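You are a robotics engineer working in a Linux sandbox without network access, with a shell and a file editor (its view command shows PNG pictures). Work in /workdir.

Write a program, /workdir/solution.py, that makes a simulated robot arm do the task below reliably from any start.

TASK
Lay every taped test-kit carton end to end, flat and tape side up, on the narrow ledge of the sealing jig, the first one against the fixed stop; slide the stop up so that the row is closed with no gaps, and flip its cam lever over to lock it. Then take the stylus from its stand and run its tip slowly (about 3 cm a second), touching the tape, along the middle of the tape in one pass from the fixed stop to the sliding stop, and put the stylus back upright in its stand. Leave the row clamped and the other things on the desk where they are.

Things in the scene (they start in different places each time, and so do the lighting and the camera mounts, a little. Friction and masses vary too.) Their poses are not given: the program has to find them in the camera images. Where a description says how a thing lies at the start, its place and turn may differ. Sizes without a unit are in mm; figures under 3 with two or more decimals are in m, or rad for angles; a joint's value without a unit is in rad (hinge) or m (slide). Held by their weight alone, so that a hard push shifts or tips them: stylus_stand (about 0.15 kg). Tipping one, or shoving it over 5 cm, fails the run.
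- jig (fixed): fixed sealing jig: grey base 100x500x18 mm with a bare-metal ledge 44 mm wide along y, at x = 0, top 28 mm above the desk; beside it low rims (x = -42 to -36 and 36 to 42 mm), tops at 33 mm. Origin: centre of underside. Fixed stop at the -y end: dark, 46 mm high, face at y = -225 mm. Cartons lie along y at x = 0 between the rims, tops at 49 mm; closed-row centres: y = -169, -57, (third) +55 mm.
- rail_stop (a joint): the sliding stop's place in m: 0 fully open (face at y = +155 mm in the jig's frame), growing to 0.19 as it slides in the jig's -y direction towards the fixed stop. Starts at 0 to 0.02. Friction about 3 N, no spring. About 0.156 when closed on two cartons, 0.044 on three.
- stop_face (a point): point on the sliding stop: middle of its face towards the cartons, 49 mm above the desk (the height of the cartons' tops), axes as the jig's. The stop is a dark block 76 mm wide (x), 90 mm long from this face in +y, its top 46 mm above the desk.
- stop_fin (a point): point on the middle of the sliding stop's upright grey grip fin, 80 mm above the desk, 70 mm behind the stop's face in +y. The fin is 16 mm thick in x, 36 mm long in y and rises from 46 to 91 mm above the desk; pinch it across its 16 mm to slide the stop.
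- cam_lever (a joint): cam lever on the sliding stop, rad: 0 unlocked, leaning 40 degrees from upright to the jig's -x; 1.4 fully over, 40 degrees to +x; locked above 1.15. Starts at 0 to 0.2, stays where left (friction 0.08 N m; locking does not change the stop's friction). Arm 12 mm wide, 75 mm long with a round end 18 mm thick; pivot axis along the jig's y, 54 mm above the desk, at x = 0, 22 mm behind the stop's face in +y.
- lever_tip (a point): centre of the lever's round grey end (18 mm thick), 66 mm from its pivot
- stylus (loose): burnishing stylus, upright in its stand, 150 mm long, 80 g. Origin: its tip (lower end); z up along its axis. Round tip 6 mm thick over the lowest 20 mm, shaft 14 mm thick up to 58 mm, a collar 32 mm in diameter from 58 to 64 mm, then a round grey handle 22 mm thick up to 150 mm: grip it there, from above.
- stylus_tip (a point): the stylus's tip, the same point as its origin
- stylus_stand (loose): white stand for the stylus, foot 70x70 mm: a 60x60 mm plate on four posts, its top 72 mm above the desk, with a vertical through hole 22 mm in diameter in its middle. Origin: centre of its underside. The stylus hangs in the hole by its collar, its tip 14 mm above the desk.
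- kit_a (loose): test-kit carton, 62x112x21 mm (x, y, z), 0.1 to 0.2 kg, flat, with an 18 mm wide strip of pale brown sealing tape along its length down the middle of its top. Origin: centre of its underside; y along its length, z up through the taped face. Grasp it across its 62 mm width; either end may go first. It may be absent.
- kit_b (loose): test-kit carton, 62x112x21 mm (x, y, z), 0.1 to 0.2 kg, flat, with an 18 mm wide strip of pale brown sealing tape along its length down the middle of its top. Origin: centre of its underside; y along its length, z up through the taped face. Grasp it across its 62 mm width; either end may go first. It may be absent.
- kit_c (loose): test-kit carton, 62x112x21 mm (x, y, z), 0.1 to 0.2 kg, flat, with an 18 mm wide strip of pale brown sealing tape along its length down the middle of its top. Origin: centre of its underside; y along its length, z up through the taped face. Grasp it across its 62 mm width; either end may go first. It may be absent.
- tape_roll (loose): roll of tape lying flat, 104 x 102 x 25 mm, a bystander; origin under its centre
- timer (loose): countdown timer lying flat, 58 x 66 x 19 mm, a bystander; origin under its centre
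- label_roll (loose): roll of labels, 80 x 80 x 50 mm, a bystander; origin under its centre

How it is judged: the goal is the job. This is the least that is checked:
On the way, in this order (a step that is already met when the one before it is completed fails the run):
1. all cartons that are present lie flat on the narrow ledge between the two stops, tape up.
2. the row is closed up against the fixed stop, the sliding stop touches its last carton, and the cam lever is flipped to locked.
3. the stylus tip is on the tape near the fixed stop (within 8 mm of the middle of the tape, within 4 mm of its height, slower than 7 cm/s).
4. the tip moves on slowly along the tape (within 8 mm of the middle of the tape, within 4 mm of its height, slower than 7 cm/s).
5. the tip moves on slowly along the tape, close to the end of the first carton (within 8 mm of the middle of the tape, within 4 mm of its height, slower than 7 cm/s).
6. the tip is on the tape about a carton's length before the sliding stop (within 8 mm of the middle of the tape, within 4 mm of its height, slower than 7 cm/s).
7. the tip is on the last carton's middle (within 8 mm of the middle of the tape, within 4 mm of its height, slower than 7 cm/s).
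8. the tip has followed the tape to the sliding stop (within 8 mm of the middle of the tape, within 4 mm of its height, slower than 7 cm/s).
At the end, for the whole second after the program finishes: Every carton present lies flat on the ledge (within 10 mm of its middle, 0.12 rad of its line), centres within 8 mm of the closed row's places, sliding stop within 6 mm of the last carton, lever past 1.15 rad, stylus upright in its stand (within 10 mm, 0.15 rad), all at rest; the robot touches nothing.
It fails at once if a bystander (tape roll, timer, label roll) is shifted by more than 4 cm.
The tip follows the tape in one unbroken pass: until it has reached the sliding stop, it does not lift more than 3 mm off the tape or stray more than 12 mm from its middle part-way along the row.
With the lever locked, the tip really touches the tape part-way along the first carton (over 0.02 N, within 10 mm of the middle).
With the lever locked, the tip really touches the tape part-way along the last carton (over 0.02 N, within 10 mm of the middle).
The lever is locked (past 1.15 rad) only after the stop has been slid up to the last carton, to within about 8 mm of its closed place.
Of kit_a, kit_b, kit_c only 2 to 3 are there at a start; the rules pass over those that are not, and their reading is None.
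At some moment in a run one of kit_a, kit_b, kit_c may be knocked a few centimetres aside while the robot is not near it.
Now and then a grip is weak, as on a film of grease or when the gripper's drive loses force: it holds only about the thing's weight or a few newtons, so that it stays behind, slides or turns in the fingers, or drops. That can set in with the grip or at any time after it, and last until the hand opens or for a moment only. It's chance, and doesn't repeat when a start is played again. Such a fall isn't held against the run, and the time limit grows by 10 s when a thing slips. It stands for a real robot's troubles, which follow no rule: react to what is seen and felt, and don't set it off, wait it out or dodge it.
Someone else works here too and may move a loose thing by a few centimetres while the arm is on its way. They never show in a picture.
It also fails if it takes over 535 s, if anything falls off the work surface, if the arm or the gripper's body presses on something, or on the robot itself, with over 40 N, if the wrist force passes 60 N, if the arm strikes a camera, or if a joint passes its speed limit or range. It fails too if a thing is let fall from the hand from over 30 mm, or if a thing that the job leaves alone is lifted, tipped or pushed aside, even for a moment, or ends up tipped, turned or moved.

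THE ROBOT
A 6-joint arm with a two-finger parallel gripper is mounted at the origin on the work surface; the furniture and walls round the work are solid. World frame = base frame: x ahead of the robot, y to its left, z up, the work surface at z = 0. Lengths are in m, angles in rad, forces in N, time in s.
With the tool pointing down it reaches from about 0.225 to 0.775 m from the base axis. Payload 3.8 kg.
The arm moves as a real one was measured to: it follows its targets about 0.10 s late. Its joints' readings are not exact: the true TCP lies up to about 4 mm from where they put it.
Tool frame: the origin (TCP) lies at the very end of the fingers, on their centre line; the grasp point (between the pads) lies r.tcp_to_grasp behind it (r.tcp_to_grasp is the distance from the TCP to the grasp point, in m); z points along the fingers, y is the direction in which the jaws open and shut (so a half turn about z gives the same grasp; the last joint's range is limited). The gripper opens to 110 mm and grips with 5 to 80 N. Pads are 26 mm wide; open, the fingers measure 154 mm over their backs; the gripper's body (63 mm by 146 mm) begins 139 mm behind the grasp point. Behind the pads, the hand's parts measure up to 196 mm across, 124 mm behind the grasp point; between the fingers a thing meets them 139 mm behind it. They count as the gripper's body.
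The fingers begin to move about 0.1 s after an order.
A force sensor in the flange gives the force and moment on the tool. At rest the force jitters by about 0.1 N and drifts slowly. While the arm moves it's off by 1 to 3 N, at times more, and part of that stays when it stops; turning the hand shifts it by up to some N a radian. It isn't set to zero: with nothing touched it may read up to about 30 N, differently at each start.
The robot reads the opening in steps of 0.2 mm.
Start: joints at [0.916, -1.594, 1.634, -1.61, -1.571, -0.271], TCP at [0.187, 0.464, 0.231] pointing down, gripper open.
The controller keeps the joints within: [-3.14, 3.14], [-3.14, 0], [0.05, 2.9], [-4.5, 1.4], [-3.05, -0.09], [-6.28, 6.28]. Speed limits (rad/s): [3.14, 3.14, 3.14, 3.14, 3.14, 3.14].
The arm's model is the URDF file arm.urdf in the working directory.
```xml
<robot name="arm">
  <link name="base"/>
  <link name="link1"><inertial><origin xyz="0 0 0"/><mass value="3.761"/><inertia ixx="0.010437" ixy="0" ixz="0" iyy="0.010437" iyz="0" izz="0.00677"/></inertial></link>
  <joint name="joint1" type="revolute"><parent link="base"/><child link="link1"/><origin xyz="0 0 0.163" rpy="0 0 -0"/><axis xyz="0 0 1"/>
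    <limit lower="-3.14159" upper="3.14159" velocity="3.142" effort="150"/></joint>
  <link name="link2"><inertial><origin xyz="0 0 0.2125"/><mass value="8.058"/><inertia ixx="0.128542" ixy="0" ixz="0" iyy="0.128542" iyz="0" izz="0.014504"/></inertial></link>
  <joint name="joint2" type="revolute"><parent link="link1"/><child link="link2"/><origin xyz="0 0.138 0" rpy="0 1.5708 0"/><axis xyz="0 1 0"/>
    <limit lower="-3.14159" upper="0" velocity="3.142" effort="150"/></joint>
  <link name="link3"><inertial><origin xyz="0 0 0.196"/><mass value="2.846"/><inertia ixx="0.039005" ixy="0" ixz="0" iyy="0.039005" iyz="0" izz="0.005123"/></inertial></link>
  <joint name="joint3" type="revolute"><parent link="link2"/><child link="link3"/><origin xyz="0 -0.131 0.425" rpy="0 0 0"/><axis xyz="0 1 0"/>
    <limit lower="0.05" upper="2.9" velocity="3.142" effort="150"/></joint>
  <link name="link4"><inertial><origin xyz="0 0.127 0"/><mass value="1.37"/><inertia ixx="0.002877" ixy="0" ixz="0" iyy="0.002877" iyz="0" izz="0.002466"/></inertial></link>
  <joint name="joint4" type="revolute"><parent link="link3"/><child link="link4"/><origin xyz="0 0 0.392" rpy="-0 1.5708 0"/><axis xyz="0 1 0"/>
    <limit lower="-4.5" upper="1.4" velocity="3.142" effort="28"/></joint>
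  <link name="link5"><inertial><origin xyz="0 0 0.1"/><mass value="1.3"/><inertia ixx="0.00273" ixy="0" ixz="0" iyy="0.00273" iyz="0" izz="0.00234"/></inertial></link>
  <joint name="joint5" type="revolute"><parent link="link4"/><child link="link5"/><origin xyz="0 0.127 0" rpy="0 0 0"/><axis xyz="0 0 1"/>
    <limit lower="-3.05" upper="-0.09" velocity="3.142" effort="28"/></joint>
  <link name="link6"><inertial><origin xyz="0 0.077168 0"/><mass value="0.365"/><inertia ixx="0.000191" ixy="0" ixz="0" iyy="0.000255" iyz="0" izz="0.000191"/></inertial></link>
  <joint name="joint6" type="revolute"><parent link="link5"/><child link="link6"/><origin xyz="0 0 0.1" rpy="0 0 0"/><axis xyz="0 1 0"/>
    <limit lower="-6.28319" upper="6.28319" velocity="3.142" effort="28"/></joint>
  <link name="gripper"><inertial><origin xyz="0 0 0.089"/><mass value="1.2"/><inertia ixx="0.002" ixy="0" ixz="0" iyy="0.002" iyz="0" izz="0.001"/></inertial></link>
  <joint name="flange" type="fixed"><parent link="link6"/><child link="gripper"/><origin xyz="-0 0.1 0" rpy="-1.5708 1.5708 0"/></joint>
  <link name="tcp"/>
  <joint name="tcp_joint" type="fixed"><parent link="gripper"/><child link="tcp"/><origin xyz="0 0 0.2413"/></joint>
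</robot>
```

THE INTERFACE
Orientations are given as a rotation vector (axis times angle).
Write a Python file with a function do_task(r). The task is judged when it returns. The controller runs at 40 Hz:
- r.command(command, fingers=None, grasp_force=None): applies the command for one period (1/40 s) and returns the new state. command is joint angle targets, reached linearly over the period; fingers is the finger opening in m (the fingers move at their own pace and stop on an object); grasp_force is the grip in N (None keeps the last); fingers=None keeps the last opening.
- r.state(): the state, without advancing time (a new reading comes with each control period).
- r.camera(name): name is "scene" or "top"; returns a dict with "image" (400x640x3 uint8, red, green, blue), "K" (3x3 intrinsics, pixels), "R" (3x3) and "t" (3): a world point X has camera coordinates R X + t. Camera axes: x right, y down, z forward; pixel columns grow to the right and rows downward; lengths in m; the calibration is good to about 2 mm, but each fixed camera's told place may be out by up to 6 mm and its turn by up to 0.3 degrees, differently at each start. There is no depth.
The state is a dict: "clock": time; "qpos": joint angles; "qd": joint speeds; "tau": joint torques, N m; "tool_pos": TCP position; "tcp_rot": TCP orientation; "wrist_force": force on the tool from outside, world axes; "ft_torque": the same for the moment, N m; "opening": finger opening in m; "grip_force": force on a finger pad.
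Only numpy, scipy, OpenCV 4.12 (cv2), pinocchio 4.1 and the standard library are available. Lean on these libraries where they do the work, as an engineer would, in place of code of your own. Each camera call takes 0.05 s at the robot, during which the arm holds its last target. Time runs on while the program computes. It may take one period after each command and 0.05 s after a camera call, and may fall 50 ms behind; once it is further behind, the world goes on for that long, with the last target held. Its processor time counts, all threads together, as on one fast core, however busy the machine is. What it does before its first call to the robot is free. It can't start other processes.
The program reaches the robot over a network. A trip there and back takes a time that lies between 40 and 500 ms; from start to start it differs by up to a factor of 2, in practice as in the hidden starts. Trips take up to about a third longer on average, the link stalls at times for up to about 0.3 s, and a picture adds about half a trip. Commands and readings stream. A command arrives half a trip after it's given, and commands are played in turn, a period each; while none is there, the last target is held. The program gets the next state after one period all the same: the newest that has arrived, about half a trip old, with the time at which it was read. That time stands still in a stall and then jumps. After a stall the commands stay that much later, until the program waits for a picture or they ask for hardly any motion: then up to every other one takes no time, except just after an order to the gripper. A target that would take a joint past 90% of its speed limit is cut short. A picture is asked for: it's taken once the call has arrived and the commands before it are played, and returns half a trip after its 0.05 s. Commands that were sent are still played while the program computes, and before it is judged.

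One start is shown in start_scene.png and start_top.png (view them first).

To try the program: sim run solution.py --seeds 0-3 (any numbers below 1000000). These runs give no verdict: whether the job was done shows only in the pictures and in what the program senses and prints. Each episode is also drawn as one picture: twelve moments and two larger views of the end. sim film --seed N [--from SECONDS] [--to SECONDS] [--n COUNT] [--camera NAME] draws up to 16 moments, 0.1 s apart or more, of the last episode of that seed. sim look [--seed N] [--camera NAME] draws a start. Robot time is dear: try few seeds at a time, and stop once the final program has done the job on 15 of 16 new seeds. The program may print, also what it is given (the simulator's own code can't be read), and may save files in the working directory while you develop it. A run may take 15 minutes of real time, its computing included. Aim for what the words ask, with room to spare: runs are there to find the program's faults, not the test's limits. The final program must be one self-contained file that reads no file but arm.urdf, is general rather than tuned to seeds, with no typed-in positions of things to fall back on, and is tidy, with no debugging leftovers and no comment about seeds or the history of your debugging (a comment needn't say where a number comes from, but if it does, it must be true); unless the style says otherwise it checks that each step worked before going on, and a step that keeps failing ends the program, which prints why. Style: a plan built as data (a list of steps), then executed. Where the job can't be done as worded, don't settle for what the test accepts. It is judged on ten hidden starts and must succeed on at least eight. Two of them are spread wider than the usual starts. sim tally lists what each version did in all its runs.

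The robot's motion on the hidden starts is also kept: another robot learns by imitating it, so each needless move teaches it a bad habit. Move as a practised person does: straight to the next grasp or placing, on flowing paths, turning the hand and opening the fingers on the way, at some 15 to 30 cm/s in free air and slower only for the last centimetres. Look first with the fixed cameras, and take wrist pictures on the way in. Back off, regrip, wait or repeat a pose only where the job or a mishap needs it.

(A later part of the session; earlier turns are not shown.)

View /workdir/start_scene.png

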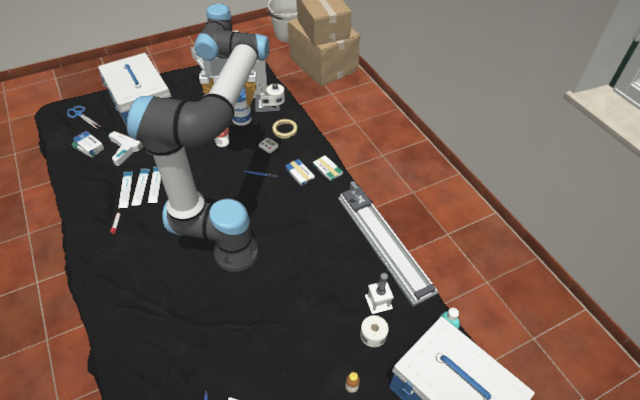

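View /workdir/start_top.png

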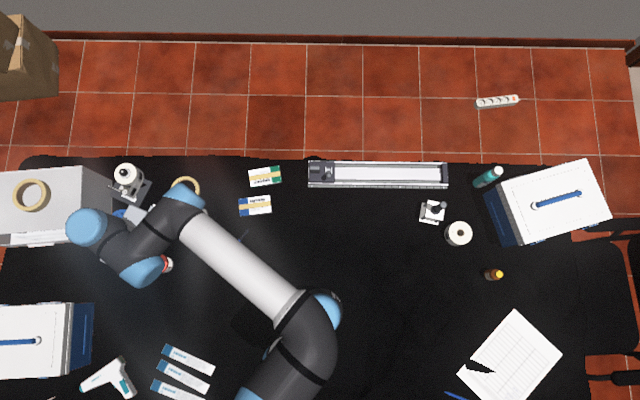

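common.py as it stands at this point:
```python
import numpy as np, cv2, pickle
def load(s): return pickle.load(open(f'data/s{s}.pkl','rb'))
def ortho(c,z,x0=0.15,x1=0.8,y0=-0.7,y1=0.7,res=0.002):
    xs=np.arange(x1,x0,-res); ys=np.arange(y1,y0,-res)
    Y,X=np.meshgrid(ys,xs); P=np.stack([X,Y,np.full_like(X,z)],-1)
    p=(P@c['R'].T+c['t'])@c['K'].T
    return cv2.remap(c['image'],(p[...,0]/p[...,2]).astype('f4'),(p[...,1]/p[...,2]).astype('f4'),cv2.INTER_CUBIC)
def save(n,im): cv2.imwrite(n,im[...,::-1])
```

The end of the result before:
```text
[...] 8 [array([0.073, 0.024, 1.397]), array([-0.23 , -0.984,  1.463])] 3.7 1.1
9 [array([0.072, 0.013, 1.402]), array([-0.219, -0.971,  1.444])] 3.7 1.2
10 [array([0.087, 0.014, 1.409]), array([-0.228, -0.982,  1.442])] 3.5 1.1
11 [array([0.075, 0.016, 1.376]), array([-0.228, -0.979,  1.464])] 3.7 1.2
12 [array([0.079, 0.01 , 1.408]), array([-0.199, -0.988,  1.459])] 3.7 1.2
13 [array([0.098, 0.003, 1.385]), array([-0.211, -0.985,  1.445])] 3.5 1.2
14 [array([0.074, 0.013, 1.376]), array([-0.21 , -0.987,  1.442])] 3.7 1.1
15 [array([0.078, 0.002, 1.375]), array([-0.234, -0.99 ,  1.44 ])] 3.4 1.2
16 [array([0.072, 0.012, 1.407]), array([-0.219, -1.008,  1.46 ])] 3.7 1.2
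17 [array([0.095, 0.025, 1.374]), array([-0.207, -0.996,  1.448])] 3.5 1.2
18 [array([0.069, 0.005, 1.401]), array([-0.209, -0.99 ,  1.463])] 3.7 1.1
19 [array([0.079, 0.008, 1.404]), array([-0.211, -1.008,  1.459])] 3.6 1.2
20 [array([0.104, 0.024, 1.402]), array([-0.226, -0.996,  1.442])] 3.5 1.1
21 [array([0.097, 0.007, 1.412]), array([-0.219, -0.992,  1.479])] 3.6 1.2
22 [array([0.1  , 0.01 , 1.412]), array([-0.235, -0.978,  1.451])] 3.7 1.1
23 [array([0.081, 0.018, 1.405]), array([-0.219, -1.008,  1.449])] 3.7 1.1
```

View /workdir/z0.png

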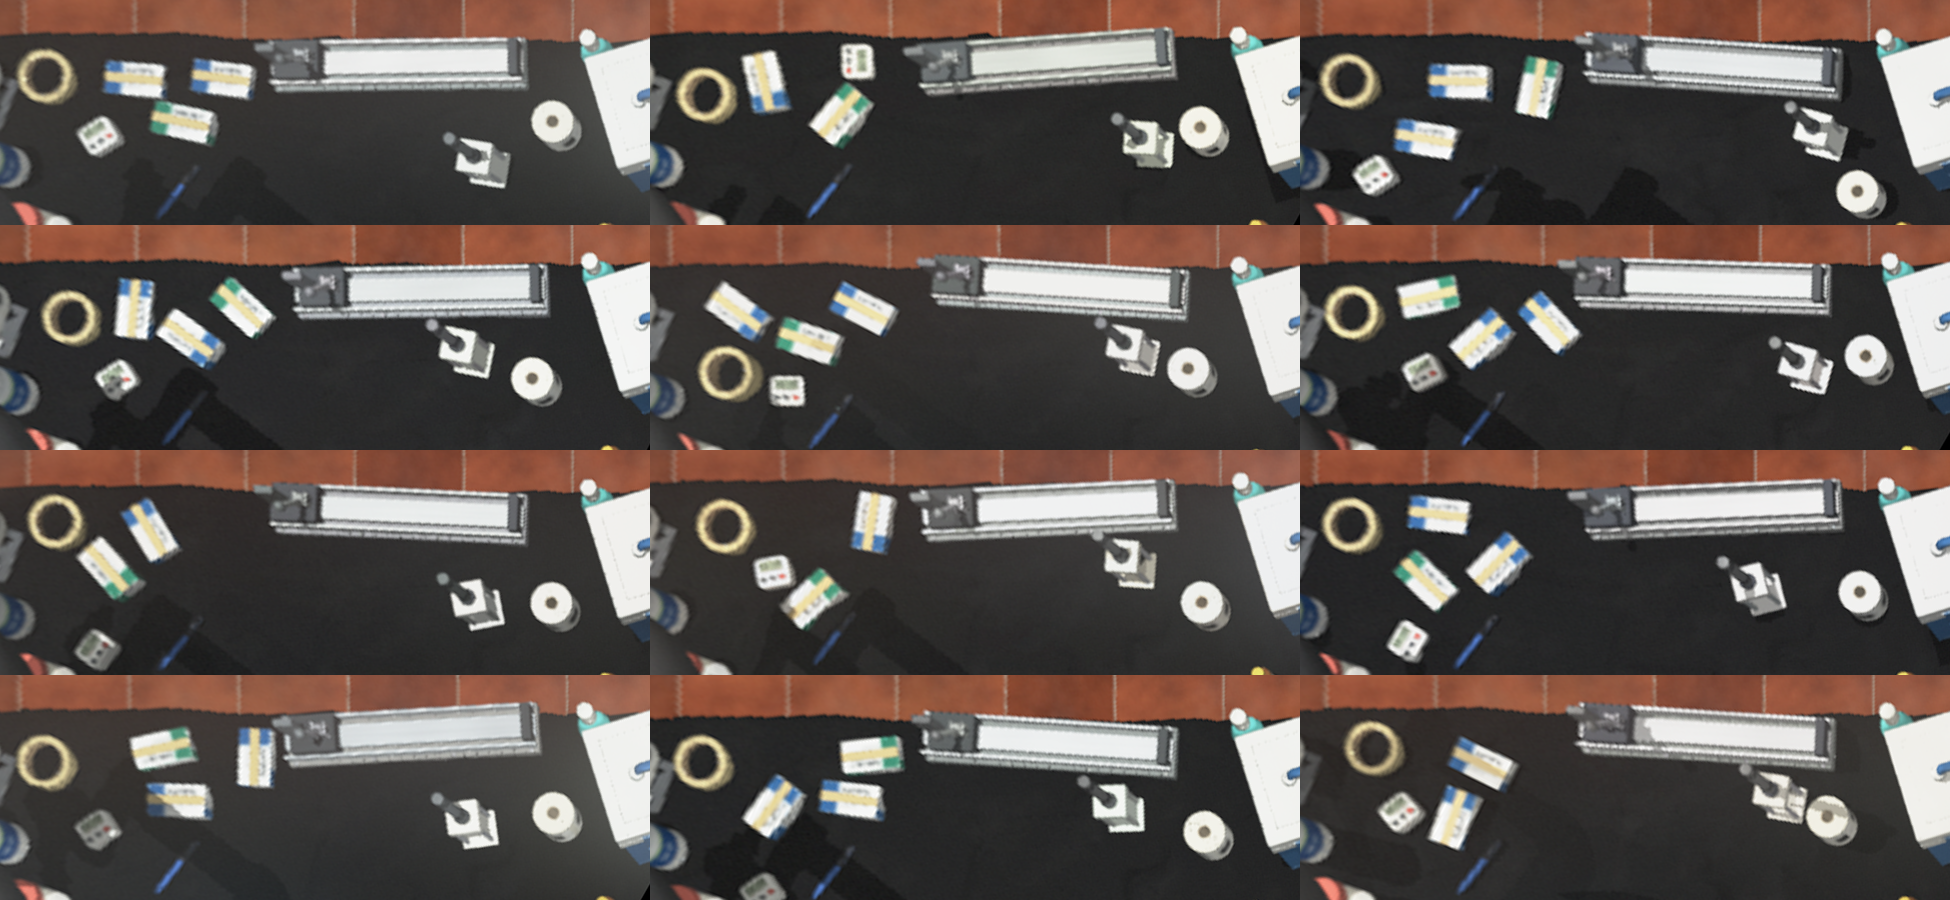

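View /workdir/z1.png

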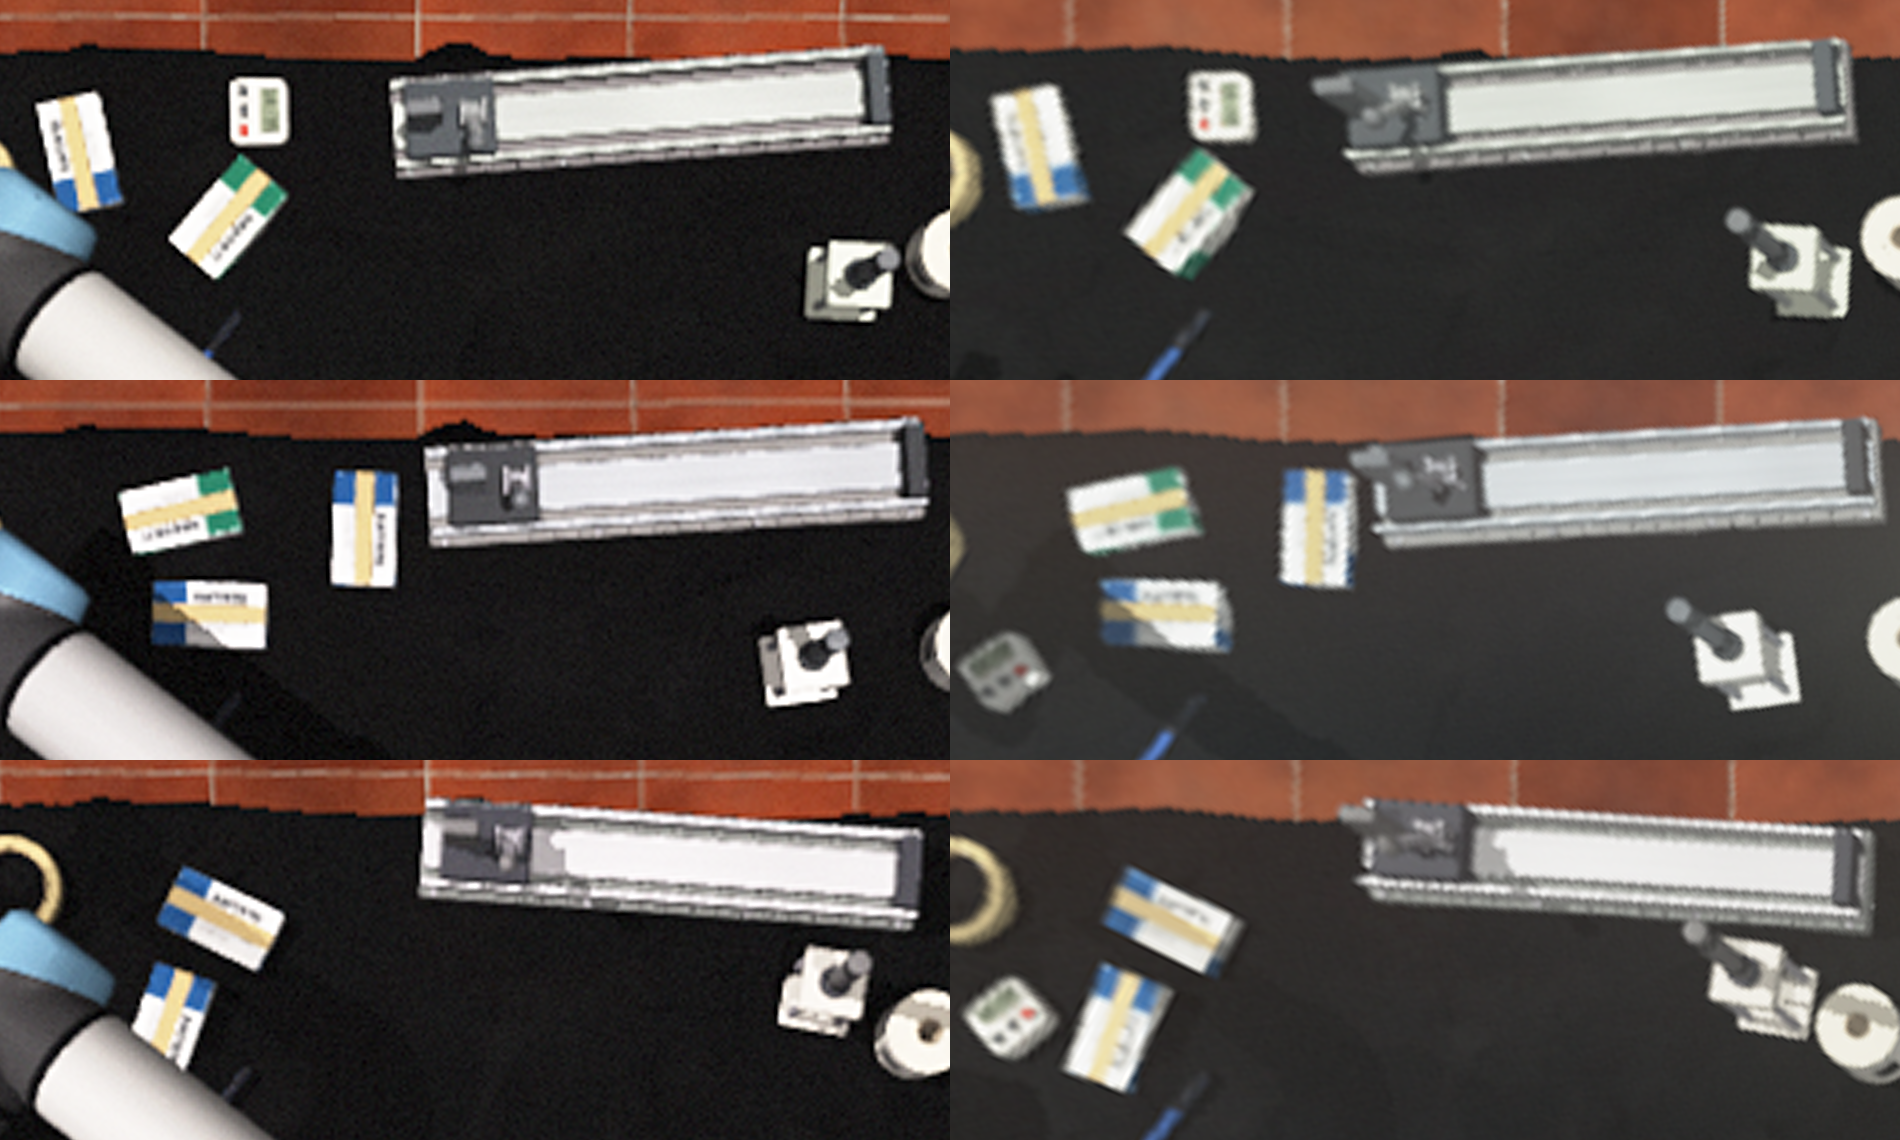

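```bash
cd /workdir; cat > exp1.py <<'E'
import numpy as np, pickle, time, os, pinocchio as pin
M=pin.buildModelFromUrdf('arm.urdf'); D=M.createData(); F=M.getFrameId('tcp')
def rot(yaw):
    c,s=np.cos(yaw),np.sin(yaw)  # jaw direction
    y=np.array([c,s,0]);z=np.array([0,0,-1.]);return np.column_stack([np.cross(y,z),y,z])
def ik(q,p,yaw):
    T=pin.SE3(rot(yaw),np.array(p,float));q=q.copy()
    for i in range(20):
        pin.framesForwardKinematics(M,D,q);e=pin.log6(D.oMf[F].actInv(T)).vector
        if np.linalg.norm(e)<1e-7:break
        q+=np.linalg.solve(pin.computeFrameJacobian(M,D,q,F),e)
    return q
def do_task(r):
    s=r.state();S=dict(q=s['qpos'].copy(),p=s['tool_pos'].copy());R=pin.exp3(s['tcp_rot']);S['yaw']=np.arctan2(R[1,1],R[0,1]);print(S)
    log=[];pics=[]
    def step(p,yaw,f=None,g=None):
        S['q']=ik(S['q'],p,yaw);S['p']=np.array(p,float);S['yaw']=yaw
        s=r.command(S['q'],f,g);log.append((S['p'].copy(),s));return s
    def move(p,yaw,f=None,v=0.15):
        p0,y0=S['p'],S['yaw'];p=np.array(p);n=int(40*max(np.linalg.norm(p-p0)/v,abs(yaw-y0)/0.9,0.4))
        for i in range(1,n+1):
            u=i/n;u=u**3*(10-15*u+6*u*u);step(p0+(p-p0)*u,y0+(yaw-y0)*u,f)
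    def hold(n,f=None):
        for i in range(n):s=step(S['p'],S['yaw'],f)
        return s
    def snap():
        hold(8);pics.append(dict(top=r.camera('top'),scene=r.camera('scene'),state=r.state()))
    snap()
    move([0.42,0.3,0.09],0,0.085);snap()
    move([0.42,0.3,0.06],np.pi/2);snap()
    move([0.35,0.2,0.15],0)
    move([0.48,-0.05,0.09],0,0.062);snap()
    move([0.48,-0.28,0.09],0,0.062);snap()
    move([0.33,-0.05,0.1],np.pi/2,0.0);snap()
    move([0.33,-0.05,0.012],np.pi/2,0.0)
    f0=hold(30)['wrist_force']
    for i in range(400):
        s=step(S['p']-[0,0,0.002/40],S['yaw'])
        if s['wrist_force'][2]-f0[2]>6:break
    hold(40)
    move(S['p']+[0,0,0.2],np.pi/2,0.06)
    move([0.3,-0.3,0.2],np.pi/2,0.06);snap()
    pickle.dump((log,pics),open('data/exp1.pkl','wb'))
E
sim run exp1.py --seeds 0; ls pics
python -c "
from common import *
log,pics=pickle.load(open('data/exp1.pkl','rb'))
ims=[]
for p in pics:
  row=[]
  for n in ('top','scene'):
    c=p[n];u=c['K']@(c['R']@p['state']['tool_pos']+c['t']);u=u[:2]/u[2]
    im=cv2.warpAffine(c['image'],np.array([[3.5,0,245-3.5*u[0]],[0,3.5,280-3.5*u[1]]]),(490,420),flags=cv2.INTER_CUBIC);cv2.circle(im,(245,280),2,(255,0,0),-1);row.append(im)
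  ims.append(np.hstack(row))
ims.append(ims[0]*0)
save('z0.png',np.vstack([np.hstack(ims[i:i+2]) for i in range(0,8,2)]))
for i,(p,s) in enumerate(log):
  if i%8==0: print(i,round(s['clock'],3),(p*1000).round(1),(s['tool_pos']*1000).round(2),s['wrist_force'].round(1),round(s['opening'],4),round(s['grip_force'],1))
"
```

View /workdir/z0.png

```text
seed 0: ran (36.16 s)
  peaks (forces smoothed over 0.04 s; joint_speed as a share of its limit): {'wrist_N': 29.54, 'joint_speed': 0.54}
  printed:
    {'q': array([ 0.915696, -1.594296,  1.6338  , -1.610304, -1.5708  , -0.271308]), 'p': array([0.18721657, 0.4636261 , 0.23110148]), 'yaw': np.float64(2.7578003267823736)}
seed 0 drawn, picture: /workdir/pics/film_27_0.png
1 run
film_27_0.png
look_1.png
0 0.0 [187.2 463.6 231.1] [187.22 463.63 231.1 ] [  3.5   6.2 -10.3] 0.1105 0.0
8 1.267 [187.2 463.6 231.1] [187.22 463.63 231.1 ] [  3.7   6.3 -10.6] 0.1105 0.0
16 1.45 [188.1 463.  230.6] [187.22 463.63 231.1 ] [  3.5   6.1 -10.2] 0.1105 0.0
24 1.667 [192.3 460.1 228. ] [187.22 463.63 231.1 ] [  3.7   6.1 -10.3] 0.1105 0.0
32 1.867 [201.6 453.5 222.4] [187.51 463.43 230.93] [  3.7   6.4 -10.4] 0.0867 0.0
40 2.067 [216.6 443.  213.3] [190.13 461.6  229.36] [  3.    6.1 -11.1] 0.0851 0.0
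48 2.267 [237.  428.6 200.9] [197.24 456.61 225.04] [ 2.8  6.8 -9.6] 0.0849 0.0
56 2.467 [261.8 411.2 185.9] [209.92 447.73 217.38] [  4.4   6.6 -10.2] 0.0849 0.0
64 2.667 [289.3 391.8 169.2] [228.17 434.94 206.33] [  5.2   5.9 -10.6] 0.0849 0.0
72 2.867 [317.9 371.8 151.9] [251.26 418.74 192.34] [ 6.5  3.3 -9.9] 0.0849 0.0
80 3.058 [345.4 352.4 135.2] [276.68 400.89 176.94] [ 8.1  2.9 -9.4] 0.0849 0.0
88 3.267 [370.2 335.  120.2] [306.14 380.18 159.02] [ 8.   0.4 -9.3] 0.0849 0.0
96 3.467 [390.6 320.7 107.8] [334.27 360.39 142.01] [  6.9  -1.  -10.4] 0.0849 0.0
104 3.667 [405.6 310.1  98.7] [360.32 342.04 126.2 ] [  5.9  -2.9 -10.6] 0.0849 0.0
112 3.867 [414.9 303.6  93.1] [382.61 326.32 112.66] [  6.1  -3.7 -11.3] 0.0849 0.0
120 4.067 [419.2 300.6  90.5] [399.91 314.12 102.15] [ 4.5 -5.  -9.4] 0.0849 0.0
128 4.25 [420. 300.  90.] [410.82 306.43  95.59] [ 4.5 -5.6 -9.9] 0.0849 0.0
136 4.467 [420. 300.  90.] [417.79 301.51  91.3 ] [  3.6  -4.9 -10.6] 0.0849 0.0
144 5.908 [420.  300.   89.7] [420. 300.  90.] [  2.6  -4.9 -10.6] 0.0849 0.0
152 6.108 [420.  300.   87.8] [420. 300.  90.] [  2.6  -5.2 -10.3] 0.0849 0.0
160 6.3 [420.  300.   83.7] [420.   300.01  89.94] [  2.6  -5.  -10.6] 0.0849 0.0
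168 6.517 [420.  300.   77.8] [420.02 300.01  88.83] [  2.9  -5.5 -10.6] 0.0849 0.0
176 6.7 [420.  300.   71.4] [420.03 300.01  85.98] [ 5.8 -4.6 -9.8] 0.0849 0.0
184 6.917 [420.  300.   65.7] [420.01 300.01  80.38] [ 4.8 -3.8 -9.5] 0.0849 0.0
192 7.108 [420.  300.   61.8] [420.01 300.    74.31] [ 6.8 -1.9 -9.7] 0.0849 0.0
200 7.317 [420.  300.   60.2] [419.99 300.    67.89] [  8.3  -0.5 -10. ] 0.0849 0.0
208 7.5 [420. 300.  60.] [419.98 299.99  63.5 ] [ 8.2  1.1 -9.6] 0.0849 0.0
216 8.958 [420. 300.  60.] [420. 300.  60.] [ 8.6  1.7 -9.9] 0.0849 0.0
224 9.158 [418.3 297.6  62.2] [420. 300.  60.] [ 8.4  1.8 -9.9] 0.0849 0.0
232 9.35 [411.9 288.5  70.4] [420.   299.99  60.  ] [  8.5   1.6 -10. ] 0.0849 0.0
240 9.558 [400.5 272.2  85. ] [419.21 298.9   60.93] [  8.3   1.9 -10.7] 0.0849 0.0
248 9.758 [386.  251.4 103.8] [415.44 293.46  65.91] [  8.8   1.5 -10.9] 0.0849 0.0
256 9.958 [371.2 230.3 122.8] [407.46 282.12  75.98] [  7.4   0.1 -11.8] 0.0849 0.0
264 10.158 [359.2 213.2 138.1] [394.58 263.61  92.72] [  7.3  -0.1 -12.1] 0.0849 0.0
272 10.358 [352.2 203.1 147.2] [379.69 242.28 112.  ] [  7.   -4.3 -10.7] 0.0849 0.0
280 10.558 [350.1 200.1 149.9] [365.92 222.55 129.8 ] [  6.   -4.5 -10.5] 0.0849 0.0
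288 10.758 [350.3 199.4 149.8] [355.93 208.31 142.62] [ 3.  -5.9 -9.4] 0.0849 0.0
296 10.958 [355.  190.5 147.7] [351.04 201.38 148.85] [  4.3  -5.  -11.3] 0.0849 0.0
304 11.158 [367.3 166.7 142. ] [350.13 199.96 150.  ] [  2.8  -5.  -11.2] 0.082 0.0
312 11.358 [387.2 128.5 132.8] [352.24 195.76 149.  ] [  2.3  -4.5 -10.6] 0.0623 0.0
320 11.55 [411.8  81.2 121.5] [360.48 180.04 145.24] [  2.6  -4.  -10.8] 0.0621 0.0
328 11.75 [436.9  32.8 109.9] [376.88 148.73 137.71] [  3.   -5.6 -10.2] 0.0621 0.0
336 11.958 [458.3  -8.4 100. ] [400.59 103.35 126.83] [  4.2  -5.  -11.2] 0.0621 0.0
344 12.15 [472.7 -36.   93.4] [424.84  56.7  115.64] [  4.7  -5.3 -10.9] 0.0621 0.0
352 12.358 [479.1 -48.3  90.4] [449.26   9.48 104.29] [  4.1  -4.6 -11.3] 0.0621 0.0
360 12.558 [480. -50.  90.] [466.94 -24.8   96.02] [  3.2  -4.2 -10.8] 0.0621 0.0
368 13.992 [480. -50.  90.] [480. -50.  90.] [  3.4  -5.5 -10.1] 0.0621 0.0
376 14.192 [480.  -55.8  90. ] [480. -50.  90.] [  3.4  -5.5 -10.2] 0.0621 0.0
384 14.383 [480.  -81.3  90. ] [480. -50.  90.] [  3.2  -5.4 -10.5] 0.0621 0.0
392 14.575 [ 480. -127.   90.] [480.   -51.78  90.01] [  3.2  -4.7 -10.3] 0.0621 0.0
400 14.783 [ 480.  -182.6   90. ] [480.05 -68.7   90.03] [ 3.4 -3.9 -9.8] 0.0621 0.0
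408 14.983 [ 480.  -233.6   90. ] [ 480.17 -106.54   90.04] [  2.3  -3.9 -11.2] 0.0621 0.0
416 15.192 [ 480.  -267.3   90. ] [ 480.25 -161.62   90.07] [ 4.5 -4.1 -9.5] 0.0621 0.0
424 15.392 [ 480.  -279.4   90. ] [ 480.19 -215.64   90.04] [  4.1  -6.  -10.1] 0.0621 0.0
432 15.583 [ 480. -280.   90.] [ 480.05 -255.29   89.98] [  3.7  -6.4 -10.6] 0.0621 0.0
440 17.008 [ 479.8 -279.7   90. ] [ 480. -280.   90.] [  3.1  -4.1 -10.6] 0.0621 0.0
448 17.208 [ 474.9 -272.1   90.3] [ 480. -280.   90.] [  3.2  -4.1 -10.7] 0.0621 0.0
456 17.408 [ 460.4 -250.    91.3] [ 479.97 -279.95   90.  ] [  3.4  -4.4 -10.8] 0.0589 0.0
464 17.617 [ 436.6 -213.4   92.9] [ 477.37 -276.02   90.11] [  4.   -5.6 -11.2] 0.003 0.0
472 17.817 [ 406.9 -168.    94.9] [ 466.65 -259.6    90.85] [  4.7  -6.3 -10.5] 0.0004 0.0
480 18.0 [ 376.9 -121.9   96.9] [ 448.18 -231.19   92.16] [  4.7  -4.3 -11.1] 0.0004 0.0
488 18.217 [352.1 -83.8  98.5] [ 418.69 -185.82   94.25] [  6.   -5.9 -10.9] 0.0004 0.0
496 18.417 [336.4 -59.8  99.6] [ 389.15 -140.45   96.26] [ 6.3 -1.7 -9.4] 0.0004 0.0
504 18.617 [330.4 -50.7 100. ] [361.76 -98.44  98.07] [  7.    1.3 -10.5] 0.0004 0.0
512 18.808 [330. -50. 100.] [342.68 -69.25  99.28] [  8.9   2.8 -10.2] 0.0004 0.0
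520 20.225 [330.  -50.   98.4] [330. -50. 100.] [  8.    2.  -10.8] 0.0004 0.0
528 20.442 [330.  -50.   59.6] [330. -50. 100.] [  8.3   2.1 -10.7] 0.0004 0.0
536 20.642 [330.  -50.   15.5] [330.06 -50.04  99.72] [  8.4   1.3 -10.3] 0.0004 0.0
544 20.833 [330. -50.  12.] [330.65 -50.39  78.09] [ 7.9  1.2 -8. ] 0.0004 0.0
552 21.042 [330. -50.  12.] [330.08 -50.05  29.05] [  7.1   0.9 -11.5] 0.0004 0.0
560 21.242 [330. -50.  12.] [329.76 -49.86  12.34] [ 8.   1.7 -9.8] 0.0004 0.0
568 21.433 [330. -50.  12.] [329.98 -49.99  12.  ] [ 7.7  2.1 -9.8] 0.0004 0.0
576 21.633 [330.  -50.   11.7] [330. -50.  12.] [ 7.8  2.2 -9.9] 0.0004 0.0
584 21.833 [330.  -50.   11.3] [330. -50.  12.] [ 7.7  2.4 -9.7] 0.0004 0.0
592 22.025 [330.  -50.   10.9] [330.   -50.    11.86] [ 7.8  2.4 -9.7] 0.0004 0.0
600 22.225 [330.  -50.   10.5] [330.   -50.    11.48] [  7.7   2.4 -10.1] 0.0004 0.0
608 22.442 [330.  -50.   10.1] [330.   -50.    11.06] [  8.    2.5 -10. ] 0.0004 0.0
616 22.642 [330.  -50.    9.7] [330.   -50.    10.67] [  7.8   2.1 -10.1] 0.0004 0.0
624 22.833 [330.  -50.    9.3] [330.   -50.    10.28] [ 8.3  2.5 -9.9] 0.0004 0.0
632 23.042 [330.  -50.    8.9] [330.   -50.     9.87] [ 8.2  1.9 -9.9] 0.0004 0.0
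640 23.242 [330.  -50.    8.5] [330.   -50.     9.47] [ 7.7  1.7 -9.9] 0.0004 0.0
648 23.433 [330.  -50.    8.1] [330.   -50.     9.08] [  7.9   2.  -10. ] 0.0004 0.0
656 23.633 [330.  -50.    7.7] [330.   -50.     8.69] [  7.9   1.5 -10.1] 0.0004 0.0
664 23.833 [330.  -50.    7.3] [330.   -50.     8.29] [  8.    1.4 -10.1] 0.0004 0.0
672 24.042 [330.  -50.    6.9] [330.   -50.     7.87] [  7.9   1.7 -10.7] 0.0004 0.0
680 24.233 [330.  -50.    6.5] [330.   -50.     7.49] [  8.2   1.5 -10.4] 0.0004 0.0
688 24.442 [330.  -50.    6.1] [330.   -50.     7.07] [  8.1   1.1 -10. ] 0.0004 0.0
696 24.642 [330.  -50.    5.7] [330.   -50.     6.67] [  7.9   1.7 -10.1] 0.0004 0.0
704 24.842 [330.  -50.    5.3] [330.   -50.     6.27] [ 8.   2.  -9.8] 0.0004 0.0
712 25.042 [330.  -50.    4.9] [330.   -50.     5.87] [  7.7   1.4 -10.1] 0.0004 0.0
720 25.242 [330.  -50.    4.5] [330.   -50.     5.47] [  7.7   1.5 -10.1] 0.0004 0.0
728 25.442 [330.  -50.    4.1] [330.   -50.     5.06] [  7.9   1.9 -10.3] 0.0004 0.0
736 25.642 [330.  -50.    3.7] [330.   -50.     4.67] [  7.8   1.9 -10.1] 0.0004 0.0
744 25.842 [330.  -50.    3.3] [330.   -50.     4.27] [ 7.7  1.7 -9.5] 0.0004 0.0
752 26.033 [330.  -50.    2.9] [330.   -50.     3.89] [ 8.   1.7 -9.1] 0.0004 0.0
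760 26.242 [330.  -50.    2.5] [330.   -50.     3.46] [ 7.6  1.4 -9.5] 0.0004 0.0
768 26.417 [330.  -50.    2.1] [330.   -50.     3.12] [ 7.7  1.2 -9.9] 0.0004 0.0
776 26.642 [330.  -50.    1.7] [330.   -50.     2.67] [  7.6   1.1 -10.2] 0.0004 0.0
784 26.833 [330.  -50.    1.3] [330.   -50.     2.28] [ 7.6  1.1 -9.9] 0.0004 0.0
792 26.917 [330.  -50.    0.9] [330.   -50.     2.12] [  7.7   1.  -10.2] 0.0004 0.0
800 27.233 [330.  -50.    0.5] [330.   -50.     1.53] [  7.8   1.6 -10.5] 0.0004 0.0
808 27.442 [ 3.3e+02 -5.0e+01  1.0e-01] [330.01 -50.     1.42] [  7.9   1.7 -10.1] 0.0004 0.0
816 27.633 [ 3.3e+02 -5.0e+01 -3.0e-01] [330.   -50.     1.05] [  7.9   2.  -10.2] 0.0004 0.0
824 27.842 [330.  -50.   -0.7] [330.   -50.     0.64] [  7.6   1.7 -10.2] 0.0004 0.0
832 28.042 [330.  -50.   -1.1] [ 3.300e+02 -5.001e+01  2.400e-01] [ 7.6  1.6 -9.8] 0.0004 0.0
840 28.242 [330.  -50.   -1.5] [ 3.3e+02 -5.0e+01 -1.7e-01] [  7.5   1.7 -10.3] 0.0004 0.0
848 28.417 [330.  -50.   -1.9] [330.   -50.    -0.51] [ 7.5  2.  -9.7] 0.0004 0.0
856 28.417 [330.  -50.   -2.3] [330.   -50.    -0.51] [ 7.5  2.  -9.7] 0.0004 0.0
864 28.842 [330.  -50.   -2.7] [330.01 -50.01  -1.35] [ 8.1  2.5 -9.7] 0.0004 0.3
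872 29.033 [330.  -50.   -3.1] [330.06 -50.04  -1.59] [ 7.2  2.4 -7. ] 0.0004 1.5
880 29.242 [330.  -50.   -3.5] [330.14 -50.08  -1.89] [ 5.8  2.9 -2.7] 0.0004 3.7
888 29.425 [330.  -50.   -3.5] [330.21 -50.13  -2.15] [4.3 3.9 1.9] 0.0004 6.0
896 29.642 [330.  -50.   -3.5] [330.3  -50.18  -2.44] [2.4 5.1 7.5] 0.0004 9.1
904 29.842 [330.  -50.   -3.5] [330.37 -50.22  -2.71] [ 0.2  6.1 14. ] 0.0004 12.2
912 30.042 [330.  -50.   -3.5] [330.41 -50.25  -2.84] [-1.4  7.1 17.4] 0.0004 13.8
920 30.15 [330.  -50.   -3.5] [330.41 -50.24  -2.84] [-1.4  7.  17.4] 0.0004 13.8
928 30.442 [330.  -50.    1.9] [330.41 -50.25  -2.84] [-1.2  7.2 17.6] 0.0004 13.8
936 30.617 [330.  -50.   29.6] [330.41 -50.24  -2.84] [-1.3  7.4 17.7] 0.0004 13.8
944 30.825 [330.  -50.   78.9] [330.71 -50.52  -1.95] [ 8.7  1.3 -2.3] 0.0173 3.8
952 31.042 [330.  -50.  134.3] [329.79 -49.89  13.34] [  7.9   1.8 -12.6] 0.0593 0.0
960 31.242 [330.  -50.  176.8] [330.08 -50.06  52.86] [  8.7   3.1 -11.9] 0.0601 0.0
968 31.442 [330. -50. 195.] [330.35 -50.21 107.13] [ 7.6  1.1 -9.9] 0.0601 0.0
976 31.633 [330.  -50.2 196.5] [330.37 -50.22 155.93] [ 8.   2.9 -9.4] 0.0601 0.0
984 31.817 [329.  -58.5 196.6] [330.27 -50.16 185.89] [ 8.8  2.1 -9.6] 0.0601 0.0
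992 32.033 [325.7 -85.5 197. ] [330.1  -50.1  196.21] [  8.2   2.2 -10.3] 0.0601 0.0
1000 32.242 [ 320.3 -130.7  197.6] [329.57 -53.66 196.56] [  7.9   3.  -11.1] 0.0601 0.0
1008 32.433 [ 313.7 -185.5  198.4] [327.51 -71.35 196.82] [  7.6   1.8 -10.6] 0.0601 0.0
1016 32.642 [ 307.4 -238.   199.1] [ 322.95 -110.65  197.41] [ 8.4  2.2 -9.9] 0.0601 0.0
1024 32.842 [ 302.8 -277.   199.7] [ 316.84 -162.45  198.16] [  8.1   1.6 -10.6] 0.0601 0.0
1032 33.025 [ 300.4 -296.5  200. ] [ 310.76 -212.66  198.86] [  7.7   2.3 -11.2] 0.0601 0.0
1040 33.233 [ 300. -300.  200.] [ 304.82 -260.86  199.47] [  8.6   1.6 -10.4] 0.0601 0.0
1048 33.442 [ 300. -300.  200.] [ 301.18 -290.16  199.8 ] [  8.2   1.2 -10.4] 0.0601 0.0
```

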